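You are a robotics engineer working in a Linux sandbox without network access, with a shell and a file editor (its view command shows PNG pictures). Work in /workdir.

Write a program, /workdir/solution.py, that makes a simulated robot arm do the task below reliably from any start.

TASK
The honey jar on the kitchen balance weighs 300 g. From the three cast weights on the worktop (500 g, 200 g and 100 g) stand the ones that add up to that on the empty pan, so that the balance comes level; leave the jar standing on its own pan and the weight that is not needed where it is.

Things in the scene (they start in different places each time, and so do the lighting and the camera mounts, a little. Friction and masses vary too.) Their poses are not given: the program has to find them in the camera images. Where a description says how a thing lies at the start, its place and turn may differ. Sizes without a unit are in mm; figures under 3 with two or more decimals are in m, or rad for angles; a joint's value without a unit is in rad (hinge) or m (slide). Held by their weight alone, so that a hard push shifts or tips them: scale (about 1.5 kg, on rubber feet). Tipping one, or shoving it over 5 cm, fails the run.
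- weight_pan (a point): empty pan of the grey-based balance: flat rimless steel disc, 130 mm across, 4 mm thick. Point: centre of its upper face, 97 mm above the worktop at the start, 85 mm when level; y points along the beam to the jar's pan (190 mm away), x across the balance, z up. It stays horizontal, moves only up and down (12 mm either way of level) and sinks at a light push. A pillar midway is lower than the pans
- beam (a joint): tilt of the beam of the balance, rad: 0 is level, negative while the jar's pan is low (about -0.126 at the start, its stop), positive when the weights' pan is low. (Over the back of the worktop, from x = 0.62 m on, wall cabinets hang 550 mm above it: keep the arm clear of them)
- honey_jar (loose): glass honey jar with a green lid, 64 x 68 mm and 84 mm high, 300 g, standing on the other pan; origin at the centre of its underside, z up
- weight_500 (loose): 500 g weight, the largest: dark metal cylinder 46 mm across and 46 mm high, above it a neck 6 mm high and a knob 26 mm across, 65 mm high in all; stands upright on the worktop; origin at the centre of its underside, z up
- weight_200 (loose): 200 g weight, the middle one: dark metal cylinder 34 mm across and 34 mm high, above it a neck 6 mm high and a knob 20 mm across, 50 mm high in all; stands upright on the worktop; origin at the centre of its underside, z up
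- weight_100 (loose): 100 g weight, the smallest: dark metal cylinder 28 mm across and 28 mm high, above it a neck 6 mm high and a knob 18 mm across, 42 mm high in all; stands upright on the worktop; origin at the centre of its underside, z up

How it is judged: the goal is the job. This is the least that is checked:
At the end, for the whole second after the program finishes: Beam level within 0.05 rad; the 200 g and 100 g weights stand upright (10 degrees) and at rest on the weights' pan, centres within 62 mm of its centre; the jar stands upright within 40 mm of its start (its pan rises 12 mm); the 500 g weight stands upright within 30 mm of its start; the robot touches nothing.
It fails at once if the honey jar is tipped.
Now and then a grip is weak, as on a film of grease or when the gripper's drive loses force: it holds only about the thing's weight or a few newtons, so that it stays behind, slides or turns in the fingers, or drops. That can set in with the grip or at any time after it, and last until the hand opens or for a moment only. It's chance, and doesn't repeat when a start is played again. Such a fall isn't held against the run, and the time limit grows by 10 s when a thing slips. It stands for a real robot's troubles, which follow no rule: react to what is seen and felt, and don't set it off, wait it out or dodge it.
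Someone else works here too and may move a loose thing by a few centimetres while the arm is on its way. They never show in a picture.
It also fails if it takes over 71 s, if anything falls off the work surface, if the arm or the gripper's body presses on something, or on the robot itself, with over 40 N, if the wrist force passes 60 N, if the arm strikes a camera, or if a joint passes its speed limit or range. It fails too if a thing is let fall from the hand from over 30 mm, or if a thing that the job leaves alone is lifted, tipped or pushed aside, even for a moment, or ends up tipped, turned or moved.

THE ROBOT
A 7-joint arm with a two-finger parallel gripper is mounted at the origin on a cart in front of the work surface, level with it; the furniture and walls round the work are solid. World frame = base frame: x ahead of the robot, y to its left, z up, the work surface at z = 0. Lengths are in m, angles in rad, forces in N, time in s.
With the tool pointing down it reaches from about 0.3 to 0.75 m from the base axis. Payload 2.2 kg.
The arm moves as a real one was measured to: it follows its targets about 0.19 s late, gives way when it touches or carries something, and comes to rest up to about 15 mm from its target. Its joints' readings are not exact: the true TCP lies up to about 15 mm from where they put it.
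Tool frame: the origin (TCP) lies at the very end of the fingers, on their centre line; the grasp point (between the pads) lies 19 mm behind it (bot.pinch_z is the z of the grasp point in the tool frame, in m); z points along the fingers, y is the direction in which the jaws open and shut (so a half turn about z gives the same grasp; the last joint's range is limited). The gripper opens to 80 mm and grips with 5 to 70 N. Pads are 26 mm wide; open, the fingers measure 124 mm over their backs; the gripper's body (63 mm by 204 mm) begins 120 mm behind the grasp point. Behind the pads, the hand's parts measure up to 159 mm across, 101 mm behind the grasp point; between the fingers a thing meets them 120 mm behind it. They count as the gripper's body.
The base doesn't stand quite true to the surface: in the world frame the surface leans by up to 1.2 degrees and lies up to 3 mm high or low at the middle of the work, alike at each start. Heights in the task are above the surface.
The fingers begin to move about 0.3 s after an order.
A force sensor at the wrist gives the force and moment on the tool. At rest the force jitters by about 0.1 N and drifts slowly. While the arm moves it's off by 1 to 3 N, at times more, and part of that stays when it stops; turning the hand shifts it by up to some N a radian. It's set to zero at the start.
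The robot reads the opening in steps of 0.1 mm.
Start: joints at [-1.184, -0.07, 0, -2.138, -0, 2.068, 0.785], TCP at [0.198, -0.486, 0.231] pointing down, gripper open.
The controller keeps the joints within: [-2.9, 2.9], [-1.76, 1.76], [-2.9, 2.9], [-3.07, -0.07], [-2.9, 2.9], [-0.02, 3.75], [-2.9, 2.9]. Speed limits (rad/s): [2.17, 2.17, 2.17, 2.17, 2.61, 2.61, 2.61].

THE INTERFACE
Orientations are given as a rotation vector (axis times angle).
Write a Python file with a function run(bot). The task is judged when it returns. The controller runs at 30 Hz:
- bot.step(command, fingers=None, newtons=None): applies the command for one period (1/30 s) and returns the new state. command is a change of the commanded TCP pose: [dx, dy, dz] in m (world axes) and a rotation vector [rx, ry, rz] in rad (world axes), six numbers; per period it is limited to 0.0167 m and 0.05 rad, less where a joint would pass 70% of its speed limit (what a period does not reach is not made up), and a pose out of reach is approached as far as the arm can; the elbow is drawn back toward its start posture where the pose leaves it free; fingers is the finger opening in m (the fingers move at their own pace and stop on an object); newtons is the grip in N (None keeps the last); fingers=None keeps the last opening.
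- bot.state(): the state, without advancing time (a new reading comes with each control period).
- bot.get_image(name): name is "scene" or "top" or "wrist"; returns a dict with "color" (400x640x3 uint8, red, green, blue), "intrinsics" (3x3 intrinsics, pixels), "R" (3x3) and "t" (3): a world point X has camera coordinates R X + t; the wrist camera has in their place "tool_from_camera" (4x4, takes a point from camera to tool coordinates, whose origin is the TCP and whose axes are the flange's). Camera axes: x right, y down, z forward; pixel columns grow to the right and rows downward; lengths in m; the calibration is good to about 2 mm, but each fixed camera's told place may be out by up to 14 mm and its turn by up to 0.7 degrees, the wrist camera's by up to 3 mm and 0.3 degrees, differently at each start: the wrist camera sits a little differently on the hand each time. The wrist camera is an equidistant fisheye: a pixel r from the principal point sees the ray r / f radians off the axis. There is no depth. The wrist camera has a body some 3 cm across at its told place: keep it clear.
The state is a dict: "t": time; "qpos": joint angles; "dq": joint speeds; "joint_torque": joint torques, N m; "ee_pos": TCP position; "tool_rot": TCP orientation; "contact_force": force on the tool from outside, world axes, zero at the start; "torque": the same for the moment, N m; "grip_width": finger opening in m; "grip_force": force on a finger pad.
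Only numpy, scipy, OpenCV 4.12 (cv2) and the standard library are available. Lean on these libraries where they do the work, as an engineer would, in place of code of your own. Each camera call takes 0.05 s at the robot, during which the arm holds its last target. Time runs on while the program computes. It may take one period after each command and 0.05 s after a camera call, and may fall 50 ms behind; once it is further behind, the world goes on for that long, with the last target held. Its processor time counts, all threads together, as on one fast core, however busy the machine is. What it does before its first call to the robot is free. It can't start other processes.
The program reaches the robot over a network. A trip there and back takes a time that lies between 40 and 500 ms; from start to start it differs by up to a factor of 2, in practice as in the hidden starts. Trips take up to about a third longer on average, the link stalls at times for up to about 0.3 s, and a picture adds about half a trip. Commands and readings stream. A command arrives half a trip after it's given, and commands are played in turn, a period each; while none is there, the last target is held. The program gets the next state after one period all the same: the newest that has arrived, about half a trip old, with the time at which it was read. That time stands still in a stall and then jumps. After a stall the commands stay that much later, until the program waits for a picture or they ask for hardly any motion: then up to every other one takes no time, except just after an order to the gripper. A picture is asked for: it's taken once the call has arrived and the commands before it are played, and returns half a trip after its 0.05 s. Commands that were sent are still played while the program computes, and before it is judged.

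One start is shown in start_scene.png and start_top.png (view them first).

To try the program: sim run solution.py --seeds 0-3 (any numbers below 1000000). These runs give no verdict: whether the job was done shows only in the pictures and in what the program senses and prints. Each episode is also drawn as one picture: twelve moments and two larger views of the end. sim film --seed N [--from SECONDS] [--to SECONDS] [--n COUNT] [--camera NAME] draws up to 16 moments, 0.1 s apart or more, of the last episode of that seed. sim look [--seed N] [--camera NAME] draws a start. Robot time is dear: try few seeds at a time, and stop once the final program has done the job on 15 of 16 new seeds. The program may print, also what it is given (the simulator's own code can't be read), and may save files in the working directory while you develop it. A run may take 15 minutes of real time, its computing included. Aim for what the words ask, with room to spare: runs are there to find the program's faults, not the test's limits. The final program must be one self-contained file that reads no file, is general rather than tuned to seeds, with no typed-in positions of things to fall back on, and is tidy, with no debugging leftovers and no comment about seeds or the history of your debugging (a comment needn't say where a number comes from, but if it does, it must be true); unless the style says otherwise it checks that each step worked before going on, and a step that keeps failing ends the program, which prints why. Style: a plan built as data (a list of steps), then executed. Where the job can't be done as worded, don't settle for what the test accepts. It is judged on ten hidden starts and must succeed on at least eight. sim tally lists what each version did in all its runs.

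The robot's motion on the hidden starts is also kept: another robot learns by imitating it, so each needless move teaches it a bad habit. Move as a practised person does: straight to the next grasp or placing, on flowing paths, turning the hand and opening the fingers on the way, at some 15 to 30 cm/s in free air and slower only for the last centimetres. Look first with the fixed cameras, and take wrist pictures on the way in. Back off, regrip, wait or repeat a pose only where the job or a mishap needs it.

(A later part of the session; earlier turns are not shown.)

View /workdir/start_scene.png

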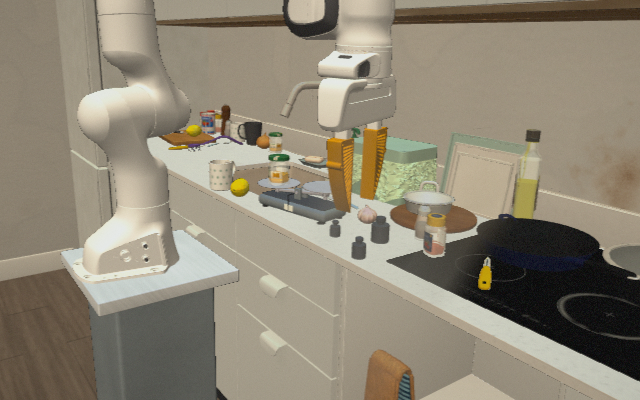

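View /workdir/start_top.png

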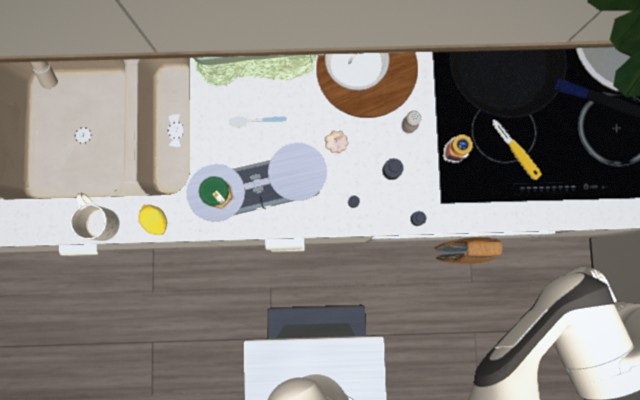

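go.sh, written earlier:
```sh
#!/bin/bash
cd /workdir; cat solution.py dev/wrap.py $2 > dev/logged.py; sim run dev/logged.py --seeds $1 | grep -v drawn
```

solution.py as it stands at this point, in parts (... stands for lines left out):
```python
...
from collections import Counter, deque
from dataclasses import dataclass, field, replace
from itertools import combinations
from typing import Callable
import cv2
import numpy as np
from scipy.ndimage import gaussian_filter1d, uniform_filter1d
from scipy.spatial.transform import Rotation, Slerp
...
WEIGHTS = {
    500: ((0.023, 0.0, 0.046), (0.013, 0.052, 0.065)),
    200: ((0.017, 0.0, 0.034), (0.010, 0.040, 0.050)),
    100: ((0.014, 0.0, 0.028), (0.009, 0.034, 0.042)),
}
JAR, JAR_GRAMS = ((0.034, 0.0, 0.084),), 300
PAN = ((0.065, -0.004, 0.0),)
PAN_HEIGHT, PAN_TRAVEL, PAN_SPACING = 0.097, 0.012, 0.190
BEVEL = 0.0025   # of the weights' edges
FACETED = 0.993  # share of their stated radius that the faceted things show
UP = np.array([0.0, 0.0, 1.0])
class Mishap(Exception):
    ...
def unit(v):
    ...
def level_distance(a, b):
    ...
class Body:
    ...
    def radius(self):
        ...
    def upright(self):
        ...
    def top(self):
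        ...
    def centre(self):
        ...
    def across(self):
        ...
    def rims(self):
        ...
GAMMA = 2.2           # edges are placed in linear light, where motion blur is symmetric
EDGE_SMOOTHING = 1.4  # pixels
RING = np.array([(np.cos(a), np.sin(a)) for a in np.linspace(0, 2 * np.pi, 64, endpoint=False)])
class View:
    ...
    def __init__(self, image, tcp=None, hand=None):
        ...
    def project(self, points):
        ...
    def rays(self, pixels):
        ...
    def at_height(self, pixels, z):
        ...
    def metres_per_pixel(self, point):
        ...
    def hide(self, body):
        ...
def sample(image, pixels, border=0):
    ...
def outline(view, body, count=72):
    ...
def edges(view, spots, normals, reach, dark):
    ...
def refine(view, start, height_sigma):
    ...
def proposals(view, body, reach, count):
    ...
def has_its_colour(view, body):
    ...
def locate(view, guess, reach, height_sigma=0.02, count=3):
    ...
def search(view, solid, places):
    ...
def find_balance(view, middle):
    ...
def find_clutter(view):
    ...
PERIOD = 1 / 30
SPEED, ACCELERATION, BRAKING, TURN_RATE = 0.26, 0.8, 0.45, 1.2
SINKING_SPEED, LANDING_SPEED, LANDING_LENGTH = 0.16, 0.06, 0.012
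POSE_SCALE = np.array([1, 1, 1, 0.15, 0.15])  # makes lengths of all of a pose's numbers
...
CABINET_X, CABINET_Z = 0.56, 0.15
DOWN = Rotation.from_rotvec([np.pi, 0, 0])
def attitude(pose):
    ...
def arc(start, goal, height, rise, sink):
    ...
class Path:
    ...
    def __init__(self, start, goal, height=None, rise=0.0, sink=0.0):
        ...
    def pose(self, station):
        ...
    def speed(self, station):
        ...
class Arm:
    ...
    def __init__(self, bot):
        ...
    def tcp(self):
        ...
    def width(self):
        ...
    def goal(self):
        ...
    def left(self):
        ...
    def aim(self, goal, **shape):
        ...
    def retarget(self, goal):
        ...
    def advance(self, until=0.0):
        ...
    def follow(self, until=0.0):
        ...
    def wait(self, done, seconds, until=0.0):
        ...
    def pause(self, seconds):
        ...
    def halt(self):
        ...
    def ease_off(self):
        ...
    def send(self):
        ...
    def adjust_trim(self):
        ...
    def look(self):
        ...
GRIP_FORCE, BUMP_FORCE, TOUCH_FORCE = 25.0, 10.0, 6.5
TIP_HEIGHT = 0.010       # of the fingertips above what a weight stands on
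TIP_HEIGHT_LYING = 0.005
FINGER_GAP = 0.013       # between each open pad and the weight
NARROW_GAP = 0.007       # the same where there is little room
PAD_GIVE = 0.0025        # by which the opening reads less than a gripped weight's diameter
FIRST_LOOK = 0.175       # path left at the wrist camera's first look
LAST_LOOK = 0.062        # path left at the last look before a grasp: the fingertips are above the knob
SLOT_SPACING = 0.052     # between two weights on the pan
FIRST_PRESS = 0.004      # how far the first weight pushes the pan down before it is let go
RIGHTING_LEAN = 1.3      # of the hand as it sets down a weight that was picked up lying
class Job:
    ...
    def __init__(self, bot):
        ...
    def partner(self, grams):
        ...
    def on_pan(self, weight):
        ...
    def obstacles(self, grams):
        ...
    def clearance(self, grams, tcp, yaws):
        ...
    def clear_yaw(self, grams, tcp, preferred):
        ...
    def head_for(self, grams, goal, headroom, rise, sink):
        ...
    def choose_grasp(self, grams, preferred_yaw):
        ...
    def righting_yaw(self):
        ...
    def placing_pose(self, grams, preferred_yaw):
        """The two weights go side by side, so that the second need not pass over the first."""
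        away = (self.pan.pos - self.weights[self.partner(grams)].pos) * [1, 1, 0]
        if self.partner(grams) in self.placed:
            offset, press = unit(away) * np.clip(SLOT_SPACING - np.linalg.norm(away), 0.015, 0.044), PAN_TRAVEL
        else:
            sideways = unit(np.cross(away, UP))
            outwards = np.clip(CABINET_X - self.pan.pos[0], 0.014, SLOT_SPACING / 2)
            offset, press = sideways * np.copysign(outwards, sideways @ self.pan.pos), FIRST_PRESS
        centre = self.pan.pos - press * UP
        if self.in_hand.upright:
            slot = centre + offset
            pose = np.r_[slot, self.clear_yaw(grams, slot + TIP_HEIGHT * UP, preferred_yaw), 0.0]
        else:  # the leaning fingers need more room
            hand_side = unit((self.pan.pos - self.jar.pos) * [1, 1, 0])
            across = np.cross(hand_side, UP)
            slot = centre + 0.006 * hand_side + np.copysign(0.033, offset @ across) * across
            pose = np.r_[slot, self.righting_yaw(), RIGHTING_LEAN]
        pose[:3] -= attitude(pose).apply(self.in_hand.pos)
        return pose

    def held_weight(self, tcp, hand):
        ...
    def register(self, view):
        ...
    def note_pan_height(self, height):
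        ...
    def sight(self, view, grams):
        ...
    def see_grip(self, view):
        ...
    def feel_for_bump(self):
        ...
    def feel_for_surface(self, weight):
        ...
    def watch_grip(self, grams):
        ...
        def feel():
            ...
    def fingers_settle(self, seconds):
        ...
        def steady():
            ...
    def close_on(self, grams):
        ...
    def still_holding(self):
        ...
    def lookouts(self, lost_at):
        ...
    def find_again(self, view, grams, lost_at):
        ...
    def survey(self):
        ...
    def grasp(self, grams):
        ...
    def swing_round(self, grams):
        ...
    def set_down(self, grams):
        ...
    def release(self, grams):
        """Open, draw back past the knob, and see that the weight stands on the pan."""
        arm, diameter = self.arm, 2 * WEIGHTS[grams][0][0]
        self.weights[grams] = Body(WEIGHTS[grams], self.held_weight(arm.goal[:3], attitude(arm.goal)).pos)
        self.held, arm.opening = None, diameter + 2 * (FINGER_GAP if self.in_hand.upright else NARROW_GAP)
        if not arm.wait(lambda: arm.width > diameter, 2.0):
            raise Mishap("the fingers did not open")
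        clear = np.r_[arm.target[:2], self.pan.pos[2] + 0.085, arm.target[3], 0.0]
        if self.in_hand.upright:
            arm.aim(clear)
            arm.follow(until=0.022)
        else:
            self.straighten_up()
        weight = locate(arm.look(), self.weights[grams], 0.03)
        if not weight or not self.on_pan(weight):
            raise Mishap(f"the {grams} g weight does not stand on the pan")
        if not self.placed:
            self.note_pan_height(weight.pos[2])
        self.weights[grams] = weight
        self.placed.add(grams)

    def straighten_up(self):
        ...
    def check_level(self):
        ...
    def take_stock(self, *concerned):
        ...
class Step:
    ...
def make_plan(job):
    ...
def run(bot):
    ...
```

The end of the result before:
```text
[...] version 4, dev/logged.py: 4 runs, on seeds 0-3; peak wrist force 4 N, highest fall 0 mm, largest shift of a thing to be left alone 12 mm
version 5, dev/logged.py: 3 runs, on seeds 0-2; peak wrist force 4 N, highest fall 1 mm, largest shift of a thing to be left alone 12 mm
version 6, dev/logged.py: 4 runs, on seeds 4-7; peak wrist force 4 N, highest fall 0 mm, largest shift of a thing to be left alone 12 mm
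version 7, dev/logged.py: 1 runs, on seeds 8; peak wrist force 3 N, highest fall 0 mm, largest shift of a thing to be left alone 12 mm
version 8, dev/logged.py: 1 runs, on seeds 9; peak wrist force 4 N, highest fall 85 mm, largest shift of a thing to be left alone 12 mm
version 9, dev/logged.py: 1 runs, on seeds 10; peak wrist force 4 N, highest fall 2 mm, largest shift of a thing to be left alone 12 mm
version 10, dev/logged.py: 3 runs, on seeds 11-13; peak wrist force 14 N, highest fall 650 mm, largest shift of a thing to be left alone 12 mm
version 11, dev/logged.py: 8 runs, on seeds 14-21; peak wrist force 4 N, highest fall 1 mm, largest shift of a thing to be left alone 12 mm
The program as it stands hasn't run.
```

```bash
cd /workdir && python3 - <<'E'
s=open('solution.py').read()
old='''        clear = np.r_[arm.target[:2], self.pan.pos[2] + 0.085, arm.target[3], 0.0]
        if self.in_hand.upright:
            arm.aim(clear)
'''
new='''        if self.in_hand.upright:
            arm.aim(np.r_[arm.target[:2], self.pan.pos[2] + 0.085, arm.target[3], 0.0])
'''
assert old in s
open('solution.py','w').write(s.replace(old,new))
E
cat dev/inj.py; dev/go.sh 22-23
```

```text

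# lose the grip a set number of periods after each first closing order
_st = dict(n=0, k=None, prev=None)
def _step(s, c, f, n):
    if f == 0.0 and _st['prev'] != 0.0:
        _st['n'] += 1; _st['k'] = 0
    _st['prev'] = f
    if f == 0.0 and _st['n'] in _WHEN:
        _st['k'] += 1; a = _WHEN[_st['n']]
        if a <= _st['k'] < a + 9: f = s.b.state()['grip_width'] * 0 + (0.036 if _st['n'] == 1 else 0.030)
    return s.b.step(c, f, n)
_Bot.step = _step
seed 22: ran (16.38 s, 0.14 s of it while the program computed)
  peaks (forces smoothed over 0.04 s; joint_speed as a share of its limit): {'wrist_N': 3.78, 'joint_speed': 0.28}
  printed:
    Balanced: the pan has sunk by 13 mm and is at rest.
    log 21407994
seed 23: ran (15.26 s, 0.13 s of it while the program computed)
  peaks (forces smoothed over 0.04 s; joint_speed as a share of its limit): {'wrist_N': 3.73, 'joint_speed': 0.37}; upsets: ['weight_200 was moved 27 mm at 1.5 s']
  printed:
    Balanced: the pan has sunk by 14 mm and is at rest.
    log 21407445
2 run
```

```bash
cd /workdir && (cat dev/inj.py; echo "_WHEN={1:24,3:24}") > dev/i1.py; dev/go.sh 24 dev/i1.py; (cat dev/inj.py; echo "_WHEN={1:38}") > dev/i1.py; dev/go.sh 25 dev/i1.py; ls -t *.png | head
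```

```text
seed 24: ran (30.02 s, 0.13 s of it while the program computed)
  peaks (forces smoothed over 0.04 s; joint_speed as a share of its limit): {'wrist_N': 3.84, 'joint_speed': 0.39}; upsets: ['weight_200 was moved 35 mm at 1.5 s']
  printed:
    set down 200 g: the 200 g weight slipped
    set down 100 g: the 100 g weight slipped
    set down 100 g: the 100 g weight slipped
    set down 100 g: the 100 g weight slipped
    Balanced: the pan has sunk by 12 mm and is at rest.
    log 21480082
1 run
seed 25: ran (14.4 s, 2.8 s of it while the program computed)
  peaks (forces smoothed over 0.04 s; joint_speed as a share of its limit): {'wrist_N': 3.75, 'joint_speed': 0.48}
  printed:
    set down 200 g: the 200 g weight slipped
    take stock: the 200 g weight is nowhere to be seen
    take stock: the 200 g weight is nowhere to be seen
    Giving up: 'take stock' has failed 2 times.
    log 21509085
1 run
start_scene.png
start_top.png
```

```bash
cd /workdir && cat dev/trace.py; cat dev/wrap.py; ls -t . sim* 2>/dev/null | head -20; python3 dev/trace.py 21480082 12 26 0.3
```

```bash
cd /workdir && sim film --seed 25 --from 4.5 --to 14 --n 12; cat dev/show.py
```

```text
import sys;sys.path.insert(0,'dev')
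from show import *
R=load(sys.argv[1]);a,b,k=(float(x) for x in sys.argv[2:5]);L=R['log']
for i in range(1,len(L),int(k)):
    tg,tr,op,s=L[i];p=L[i-1][3]
    if a<=s['t']<=b: print('%.2f'%s['t'],'%-22s'%(s['ee_pos']*1e3),'err %-20s'%((s['ee_pos']-tg[:3])*1e3),'trim %-17s'%(tr[:3]*1e3),'v %3.0f'%(np.linalg.norm(s['ee_pos']-p['ee_pos'])/max(s['t']-p['t'],1e-3)*1e3),'F %-17s'%s['contact_force'],op and round(op,3),round(s['grip_width']*1e3,1),round(s['grip_force'],1))


# ======== development wrapper
import pickle as _pickle, time as _time, traceback as _tb
_run, _locate, _look = run, locate, Arm.look
_VERBOSE = True
_REC = dict(log=[], pics=[], views=[], fits=[])
def locate(view, guess, *a, **k):
    r = _locate(view, guess, *a, **k)
    _REC['fits'].append((len(_REC['pics']) - 1, guess.solid, guess.pos.copy(), guess.axis.copy(), r and (r.pos.copy(), r.axis.copy(), r.support)))
    return r
def _l(self):
    v = _look(self); _REC['views'].append((len(_REC['pics']) - 1, v.tcp, v.hand.as_rotvec())); return v
Arm.look = _l
_send = Arm.send
def _s(self):
    try: _send(self)
    finally: _REC['log'].append((self.target.copy(), self.trim.copy(), self.opening, self.state))
Arm.send = _s
class _Bot:
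    def __init__(s, b): s.b = b; s.pinch_z = b.pinch_z
    def state(s): return s.b.state()
    def step(s, *a): return s.b.step(*a)
    def get_image(s, n):
        t = s.b.state()['t']; im = s.b.get_image(n); _REC['pics'].append((n, t, s.b.state()['t'], im)); return im
def run(bot):
    try: _run(_Bot(bot))
    except Exception: print(_tb.format_exc())
    name = '%d' % (_time.time() * 1000 % 1e8)
    _pickle.dump(_REC, open('/workdir/data/r_%s.pkl' % name, 'wb')); print('log', name)
.:
pics
data
solution.py
dev
start_scene.png
start_top.png
Traceback (most recent call last):
  File "/workdir/dev/trace.py", line 4, in <module>
    for i in range(1,len(L),int(k)):
             ~~~~~^^^^^^^^^^^^^^^^^
ValueError: range() arg 3 must not be zero
```

```text
picture: /workdir/pics/part_1_25.png
import pickle,sys
sys.path.insert(0,'.')
from solution import *
np.set_printoptions(precision=1,suppress=True,linewidth=200)
def load(n): return pickle.load(open(f'data/r_{n}.pkl','rb'))
def views(R): return {i:View(R['pics'][i][3],t,Rotation.from_rotvec(r)) for i,t,r in R['views']}
nm=lambda s:'pan' if s==PAN else [k for k,v in WEIGHTS.items() if v==s][0]
if __name__=='__main__':
    L=[]
    for n in sys.argv[1:]:
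        n,_,rng=n.partition(':');a,b=map(int,rng.split('-')) if rng else (0,8)
        R=load(n);print(n)
        for i,v in views(R).items():
            if not a<=i<=b: continue
            im=(R['pics'][i][3]['color'][:,:,::-1]*1.25).clip(0,255).astype(np.uint8)
            print(i,'t',R['pics'][i][1:3],'tcp',v.tcp*1e3,np.degrees((v.hand*DOWN.inv()).as_euler("ZYX")))
            for k,s,gp,ga,r in R['fits']:
                if k!=i:continue
                B=Body(s,*r) if r else Body(s,gp,ga)
                print('     ',nm(s),gp*1e3,'->',r and (r[0]*1e3,np.round(r[1]*10,1),round(float(r[2]),2)))
                for u in outline(v,B)[0]: cv2.circle(im,tuple(u.round().astype(int)),0,(0,255,0) if r else (0,0,255),-1)
            cv2.putText(im,f'{n[-3:]}:{i} t={R["pics"][i][1]:.1f}',(5,20),0,.6,(0,255,255),2);L.append(im[:,50:590])
    L+=[L[0]*0]*(-len(L)%3)
    cv2.imwrite('dev/z.png',np.vstack([np.hstack(L[i:i+3]) for i in range(0,len(L),3)]))
```

View /workdir/pics/part_1_25.png

```bash
cd /workdir && python3 dev/trace.py 21480082 12 26 5; python3 dev/show.py 21509085:1-9 | grep -v None
```

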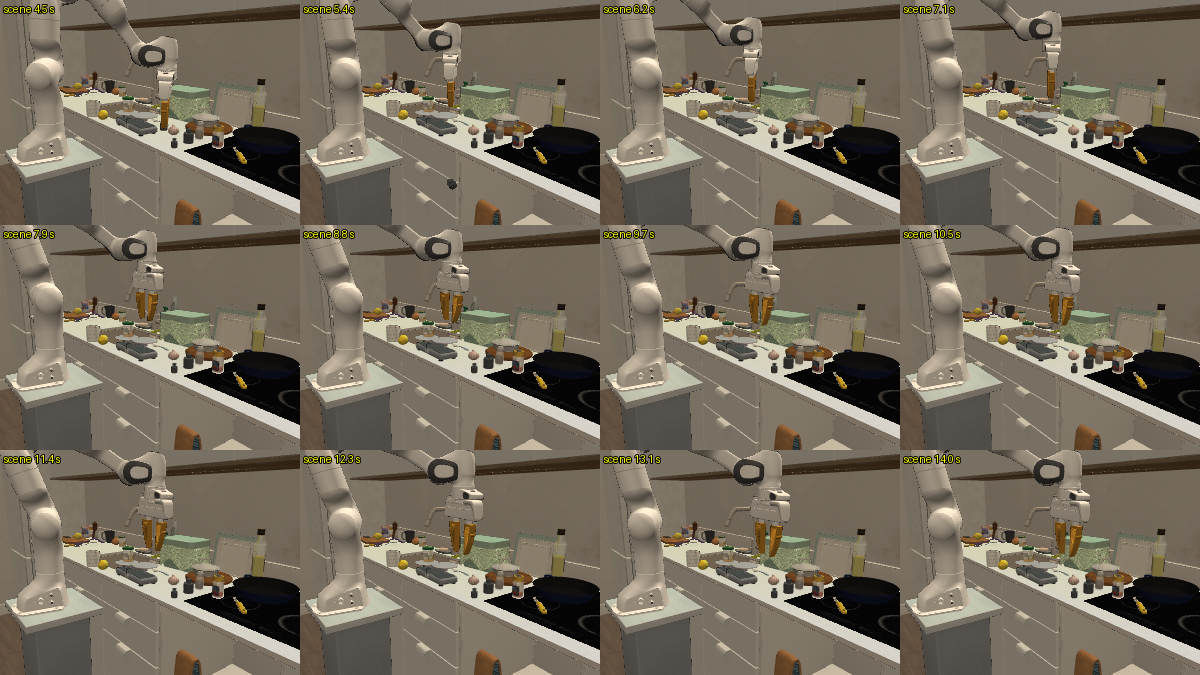

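```text
12.16 [ 479.7 -117.   171.9] err [18.4 23.7 51.8]     trim [-0.3  0.2  0.2]  v 243 F [-0.4 -0.9  0.5]  0.054 54.0 0.0
12.32 [ 464.5 -138.4  145.6] err [ 4.1  4.2 53.2]     trim [-0.2  0.1  0.1]  v 218 F [-1.   0.2  0.6]  0.054 54.0 0.0
12.68 [ 455.4 -143.3   82.4] err [-5.8 -1.8 11.3]     trim [0.2 0.1 0.1]     v 166 F [-0.7 -0.4 -0.5]  0.054 54.0 0.0
12.85 [ 455.  -143.4   71.9] err [-9.6 -5.8 25.7]     trim [2.  0.5 0.4]     v  23 F [-0.2 -0.1 -0.4]  0.054 54.0 0.0
13.02 [ 459.2 -143.    65.9] err [-6.1 -6.1 38.9]     trim [3.4 1.1 0.8]     v  76 F [-0.3 -0.5  0.2]  0.054 54.0 0.0
13.18 [ 462.7 -140.1   46.1] err [-2.7 -3.2 28.6]     trim [4.1 2.  1. ]     v 142 F [0.1 0.2 0.3]     0.0 54.0 0.0
13.35 [ 462.1 -137.7   25.9] err [-3.2 -0.9 10.4]     trim [5.  2.5 1.1]     v  99 F [-0.3 -0.5 -0.8]  0.0 54.0 0.0
13.52 [ 461.6 -136.5   16. ] err [-3.8  0.3  0.5]     trim [6.2 2.5 1.1]     v  33 F [ 0.  -0.1 -0.6]  0.0 52.3 0.0
13.68 [ 462.9 -136.1   15.5] err [-2.5  0.7  0.1]     trim [7.3 2.3 1.1]     v  17 F [-0.2 -0.3 -0.4]  0.0 37.5 0.0
13.85 [ 465.  -136.1   16.6] err [-0.4  0.7  1.2]     trim [7.6 2.1 0.9]     v   8 F [-0.2 -0.6 -0.7]  0.0 25.0 25.0
14.02 [ 465.4 -135.8   16.5] err [ 0.   1.  -9.2]     trim [ 0.  -0.3 -0.3]  v   4 F [-0.5 -0.4  0.1]  0.0 23.4 25.0
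14.18 [ 465.2 -136.7   16.5] err [ -0.2   0.1 -42. ]  trim [ 0.  -0.5 -0.3]  v  12 F [ 0.2  0.  -0.6]  0.0 23.4 25.0
14.35 [ 466.9 -139.2   23.6] err [  0.5  -7.6 -77.6]  trim [-0.1 -0.1 -0.3]  v  92 F [ 0.3 -0.3 -1.3]  0.0 28.7 0.0
14.52 [ 469.7 -139.3   56.2] err [ -1.  -29.7 -76.7]  trim [-0.  -0.1 -0.2]  v 257 F [ 0.4 -0.1 -1.8]  0.0 29.9 0.0
14.68 [ 474.1 -131.2  103. ] err [ -3.9 -59.  -45.8]  trim [-0.  -0.  -0.1]  v 284 F [-0.7 -0.7  0.3]  0.0 20.0 0.0
14.85 [ 478.4 -105.5  136.4] err [ -2.8 -49.7 -14.5]  trim [-0.  -0.  -0.1]  v 253 F [-0.4 -0.8  1. ]  0.0 3.6 0.0
15.02 [483.5 -68.6 148.1]    err [  2.3 -12.7  -4. ]  trim [-0.3  0.1  0.1]  v 197 F [-0.1  2.1  0.5]  0.06 0.5 0.0
15.18 [484.4 -55.4 148.2]    err [  3.2   0.4 -15.8]  trim [-1.5  0.2  0.9]  v   9 F [0.5 0.8 0.2]     0.06 0.5 0.0
15.35 [483.2 -56.2 149.6]    err [  2.   -0.4 -22.6]  trim [-2.3  0.2  1.7]  v  26 F [-0.  -0.5 -0.2]  0.06 0.5 0.0
15.71 [483.3 -57.5 167.4]    err [ 3.8 14.5  2.4]     trim [-0.7  0.4  1.4]  v  23 F [-0.  -0.   0.1]  0.054 29.5 0.0
15.88 [482.9 -60.5 167.8]    err [ 7.4 46.5 18.9]     trim [-1.5  0.1  2.3]  v  42 F [0.1 0.8 0. ]     0.054 46.1 0.0
16.04 [478.  -79.  163.4]    err [ 5.5 54.9 41.1]     trim [-1.3  0.1  1.8]  v 178 F [0.5 0.5 0.1]     0.054 53.8 0.0
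16.21 [ 471.4 -114.8  147.7] err [-0.6 24.6 52.3]     trim [-0.8  0.   1. ]  v 257 F [-0.7 -0.4  0.7]  0.054 54.0 0.0
16.57 [ 466.8 -141.4   86.2] err [-4.6 -2.5 13.5]     trim [-0.2  0.2  0.7]  v 177 F [-0.7 -1.1 -0.4]  0.054 54.0 0.0
16.73 [ 466.1 -141.5   74.7] err [-3.2 -4.7 28.8]     trim [1.7 0.9 0.7]     v  26 F [-0.6 -0.1  0.1]  0.054 54.0 0.0
16.90 [ 468.  -141.3   67.1] err [-0.9 -5.  39.7]     trim [3.  1.8 0.7]     v  84 F [ 0.4 -1.2  0.5]  0.054 54.0 0.0
17.07 [ 467.1 -139.1   45.4] err [-1.9 -2.8 27.5]     trim [3.7 2.8 0.8]     v 145 F [-0.4 -0.5 -0.7]  0.0 54.0 0.0
17.23 [ 466.2 -137.4   25.9] err [-2.7 -1.1 10. ]     trim [4.6 3.3 0.7]     v  93 F [-0.3 -0.2 -0.8]  0.0 54.0 0.0
17.40 [ 465.9 -136.3   16.4] err [-3.1 -0.   0.5]     trim [5.5 3.4 0.7]     v  34 F [-0.3 -0.3 -0.9]  0.0 52.3 0.0
17.57 [ 466.3 -135.7   15.4] err [-2.7  0.6 -0.4]     trim [6.5 3.3 0.9]     v   6 F [-0.2  0.1  0.1]  0.0 37.5 0.0
17.73 [ 467.4 -135.6   16. ] err [-1.5  0.7  0.2]     trim [7.1 3.1 0.9]     v   3 F [ 0.  -0.  -1.1]  0.0 23.5 25.0
17.90 [ 467.7 -135.3   16.1] err [-1.2  1.  -6.1]     trim [ 0.3 -0.2 -0. ]  v   3 F [-0.1 -0.4 -0.5]  0.0 24.5 14.4
18.07 [ 467.9 -135.4   16.2] err [ -1.    0.8 -34.3]  trim [ 0.6 -0.5 -0.1]  v   3 F [-0.1  0.2 -0.8]  0.0 24.7 12.9
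18.23 [ 469.9 -136.6   20.7] err [  0.5  -3.3 -72.6]  trim [ 0.7 -0.6 -0.1]  v  70 F [-0.2 -0.4 -3. ]  0.0 24.4 12.8
18.40 [ 472.9 -137.4   47.6] err [  0.8 -20.1 -76.6]  trim [ 0.4 -0.4 -0. ]  v 229 F [-1.1 -0.1 -2. ]  0.0 8.6 0.0
18.57 [ 477.2 -134.4   93.9] err [  4.7 -19.3 -32.8]  trim [0. 0. 0.]        v 284 F [ 0.1 -0.4  1.8]  0.0 0.5 0.0
18.93 [ 478.  -119.3  127.9] err [5.5 7.8 1.8]        trim [-1.6  1.2 -0.5]  v  27 F [ 0.1 -0.4 -0.1]  0.054 0.5 0.0
19.09 [ 475.4 -119.3  125.9] err [ 3.1 16.9 13.5]     trim [-2.8  1.3 -0.5]  v  15 F [-0.2  0.7 -0.3]  0.054 9.7 0.0
19.26 [ 472.3 -126.5  123.4] err [-0.1 11.6 38.1]     trim [-3.3  1.3 -0. ]  v  71 F [ 1.1 -0.3  0.7]  0.054 26.1 0.0
19.43 [ 468.3 -133.7  108.2] err [-4.1  4.3 39.5]     trim [-2.3  0.3  0.4]  v 136 F [ 0.1 -0.1  1.2]  0.054 42.8 0.0
19.78 [ 465.2 -134.5   65.5] err [-7.7  2.4 -0.3]     trim [-0.6 -0.8  0.9]  v  29 F [-0.1 -0.  -0.9]  0.054 54.0 0.0
19.95 [ 465.9 -134.7   65.5] err [-7.8  0.6 19.5]     trim [ 1.4 -1.7  1.5]  v  10 F [-0.4 -0.1  0.3]  0.054 54.0 0.0
20.12 [ 468.4 -135.5   63. ] err [-5.4 -0.4 33.7]     trim [ 3.3 -2.3  1.6]  v  46 F [ 0.2 -0.   1.2]  0.054 54.0 0.0
20.28 [ 470.6 -136.2   47.4] err [-3.2 -1.1 27.1]     trim [ 4.5 -2.2  1.6]  v 118 F [ 0.3 -0.3  0.3]  0.0 54.0 0.0
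20.45 [ 469.8 -136.1   29.4] err [-3.9 -1.  11.1]     trim [ 5.6 -1.9  1.6]  v  91 F [-0.5 -0.1 -1. ]  0.0 54.0 0.0
20.62 [ 470.1 -136.3   20. ] err [-3.7 -1.2  1.6]     trim [ 6.9 -1.6  1.6]  v  32 F [-0.6 -0.5 -0.8]  0.0 52.3 0.0
20.78 [ 472.2 -136.8   19.2] err [-1.6 -1.8  0.9]     trim [ 7.8 -1.1  1.5]  v  18 F [ 0.1 -0.1  0. ]  0.0 37.5 0.0
20.95 [ 474.1 -137.4   20.3] err [ 0.4 -2.3  2. ]     trim [ 7.8 -0.3  0.9]  v   5 F [ 0.1 -0.4 -0.9]  0.0 22.7 25.0
21.12 [ 474.4 -137.3   20.1] err [ 0.6 -2.2 -4.5]     trim [-0.1  0.4 -0.4]  v   1 F [-0.2 -0.2 -0.2]  0.0 25.0 7.6
21.28 [ 474.3 -137.2   20.1] err [  0.6  -2.1 -32.9]  trim [-0.3  1.2 -0.5]  v   1 F [ 0.  -0.3 -0.1]  0.0 26.2 3.2
21.45 [ 476.2 -137.7   24.4] err [  1.9  -6.  -71.3]  trim [-0.8  1.9 -0.5]  v  66 F [-0.2 -0.3 -1.5]  0.0 25.8 3.2
21.62 [ 477.2 -137.5   50.7] err [  0.6 -22.2 -75.5]  trim [-0.5  1.1 -0.3]  v 225 F [-0.4 -0.6 -2. ]  0.0 9.2 0.0
21.78 [ 480.3 -131.8   96. ] err [  3.4 -18.7 -32.5]  trim [0. 0. 0.]        v 283 F [0.1 0.1 0.2]     0.0 0.5 0.0
22.14 [ 481.9 -116.4  129.7] err [5.7 5.1 1.5]        trim [-1.1  0.7 -0.3]  v  20 F [0.1 0.6 0.1]     0.054 0.5 0.0
22.31 [ 480.  -116.2  128.1] err [ 5.  19.1  7. ]     trim [-2.4  1.1 -0.4]  v  10 F [ 0.3  0.5 -0. ]  0.054 6.7 0.0
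22.48 [ 477.5 -123.6  126.9] err [ 2.9 16.1 31.4]     trim [-3.2  1.1 -0.1]  v  75 F [0.6 0.3 0.1]     0.054 22.8 0.0
22.64 [ 471.7 -134.1  116.7] err [-3.   5.7 46. ]     trim [-2.7  0.5  0.5]  v 115 F [ 0.  -0.1  0.8]  0.054 39.4 0.0
23.00 [ 467.6 -136.8   69.5] err [-7.2  2.3  1.1]     trim [-1.1 -0.3  0.7]  v 125 F [-0.3  0.2 -0.3]  0.054 54.0 0.0
23.17 [ 467.7 -136.9   67.4] err [-7.3 -0.3 18.6]     trim [ 0.9 -1.2  1.3]  v   8 F [ 0.  -0.1  0.3]  0.054 54.0 0.0
23.33 [ 470.1 -137.6   65.2] err [-5.  -1.5 34.6]     trim [ 2.7 -1.7  1.3]  v  43 F [-0.4  0.   1. ]  0.054 54.0 0.0
23.50 [ 472.6 -138.3   49.9] err [-2.5 -2.3 28. ]     trim [ 3.7 -1.4  1.4]  v 120 F [-0.5  0.3 -0.3]  0.0 54.0 0.0
23.67 [ 471.9 -138.2   30.7] err [-3.2 -2.1 12.8]     trim [ 4.7 -0.7  1.4]  v  98 F [ 0.7 -0.3 -0.4]  0.0 54.0 0.0
23.83 [ 471.2 -138.    20.1] err [-3.9 -1.9  2.2]     trim [ 5.9 -0.1  1.4]  v  42 F [-0.  -0.1 -0.7]  0.0 53.9 0.0
24.00 [ 471.9 -138.    18.2] err [-3.2 -2.   0.3]     trim [7.1 0.6 1.3]     v  11 F [-0.   0.  -0.4]  0.0 40.8 0.0
24.17 [ 474.1 -137.9   19.4] err [-1.  -1.8  1.5]     trim [7.7 1.2 1. ]     v  12 F [ 0.3 -0.1 -1. ]  0.0 24.3 16.1
24.33 [ 474.7 -137.3   19.3] err [-0.4 -1.2 -2. ]     trim [ 0.1  0.2 -0.2]  v   4 F [-0.  -0.  -0.6]  0.0 22.8 25.0
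24.50 [ 475.  -137.    19.2] err [ -0.1  -1.  -25.9]  trim [ 0.1  0.5 -0.4]  v   1 F [0. 0. 0.]        0.0 22.8 25.0
24.67 [ 476.2 -137.4   21.3] err [  0.9  -2.8 -65.6]  trim [ 0.   0.9 -0.4]  v  41 F [ 0.2 -0.2 -2. ]  0.0 22.8 25.0
24.83 [ 477.7 -137.8   41.5] err [  0.  -19.6 -82.2]  trim [-0.1  0.6 -0.3]  v 190 F [-0.6 -0.7 -1.8]  0.0 22.8 25.0
25.00 [ 480.6 -135.7   84.8] err [ -1.8 -50.5 -60.1]  trim [-0.   0.4 -0.1]  v 285 F [-0.9 -2.5 -0.8]  0.0 22.8 25.0
25.17 [ 484.3 -116.   124.8] err [ -4.2 -73.1 -26.7]  trim [-0.   0.2 -0.1]  v 262 F [-0.1 -1.   0.5]  0.0 22.8 25.0
25.33 [488.8 -76.6 144.3]    err [ -5.9 -76.5  -5.6]  trim [-0.   0.1 -0.1]  v 276 F [-0.1 -0.4 -1.5]  0.0 22.8 25.0
25.69 [494.1  16.5 144.1]    err [ -6.  -19.4   1.9]  trim [0.2 0.1 0.2]     v 251 F [-0.   1.7 -0.8]  0.0 22.8 25.0
25.86 [493.7  30.5 141. ]    err [-10.5 -25.8  15.5]  trim [1.8 0.1 1.1]     v  19 F [-0.2  0.2 -0.6]  0.0 22.8 25.0
21509085
1 t (1.675, 1.85) tcp [ 360.3 -274.6  156.2] [-47.3   0.9  -0.8]
      500 [ 534.7 -235.7    0. ] -> (array([ 546.9, -240.9,    9.6]), array([-0.,  0., 10.]), 1.0)
      200 [ 430.7 -184.5    0. ] -> (array([ 442.9, -190.8,    7.3]), array([ 0.,  0., 10.]), 1.0)
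      100 [ 440.1 -245.8    0. ] -> (array([ 453.1, -251.6,    7.7]), array([-0.,  0., 10.]), 1.0)
2 t (2.4167, 2.5833) tcp [ 431.2 -191.3  108.6] [-41.2   0.3   0.1]
      200 [ 442.9 -190.8    7.3] -> (array([ 445.5, -191.5,    7.7]), array([ 0.,  0., 10.]), 1.0)
      100 [ 453.1 -251.6    7.7] -> (array([ 455.2, -252.7,    7.6]), array([-0.,  0., 10.]), 1.0)
      500 [ 546.9 -240.9    9.6] -> (array([ 550.1, -241.2,    7.9]), array([-0.,  0., 10.]), 0.97)
3 t (4.9167, 5.0833) tcp [473.3 -97.5 149.8] [-43.4  -1.   -0.3]
4 t (5.9167, 6.0833) tcp [490.6 -38.2 157.7] [-43.4  -0.5  -0.3]
      500 [ 546.9 -240.9    9.6] -> (array([ 558. , -239.5,   11.5]), array([-0.,  0., 10.]), 0.95)
      100 [ 453.1 -251.6    7.7] -> (array([ 463.6, -249.9,   11.2]), array([-0.,  0., 10.]), 1.0)
5 t (7.525, 7.7) tcp [453.  -59.7 213.9] [-4.3 -0.  -0.6]
      500 [ 558.  -239.5   11.5] -> (array([ 554.5, -241.9,   10.9]), array([-0.,  0., 10.]), 1.0)
      100 [ 463.6 -249.9   11.2] -> (array([ 459.3, -252.8,    8.5]), array([-0.,  0., 10.]), 1.0)
6 t (9.15, 9.3167) tcp [ 424.7 -170.6  213.1] [-1.  -0.2  0.7]
      500 [ 554.5 -241.9   10.9] -> (array([ 551.8, -241.9,    6.5]), array([-0.,  0., 10.]), 1.0)
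      100 [ 459.3 -252.8    8.5] -> (array([ 456.1, -253.1,    5.5]), array([-0.,  0., 10.]), 1.0)
7 t (9.7917, 9.9583) tcp [ 427.3 -178.9  212.8] [-0.9 -0.2  0.6]
      500 [ 551.8 -241.9    6.5] -> (array([ 551.3, -243.1,    5.6]), array([-0.,  0., 10.]), 1.0)
      100 [ 456.1 -253.1    5.5] -> (array([ 455.3, -254.4,    4.5]), array([-0.,  0., 10.]), 1.0)
8 t (10.9083, 11.075) tcp [ 406.8 -181.1  210.5] [-0.9  0.1  0.6]
      500 [ 551.3 -243.1    5.6] -> (array([ 552. , -242.3,    6.6]), array([-0.,  0., 10.]), 1.0)
      100 [ 455.3 -254.4    4.5] -> (array([ 456.1, -253.8,    4.4]), array([-0.,  0., 10.]), 1.0)
9 t (12.425, 12.6) tcp [ 370.  -279.   213.9] [-0.9 -0.4  0.4]
      500 [ 552.  -242.3    6.6] -> (array([ 545.7, -241.5,    8.3]), array([-0.,  0., 10.]), 1.0)
      100 [ 456.1 -253.8    4.4] -> (array([ 451.3, -252.7,    7.9]), array([-0.,  0., 10.]), 1.0)
```

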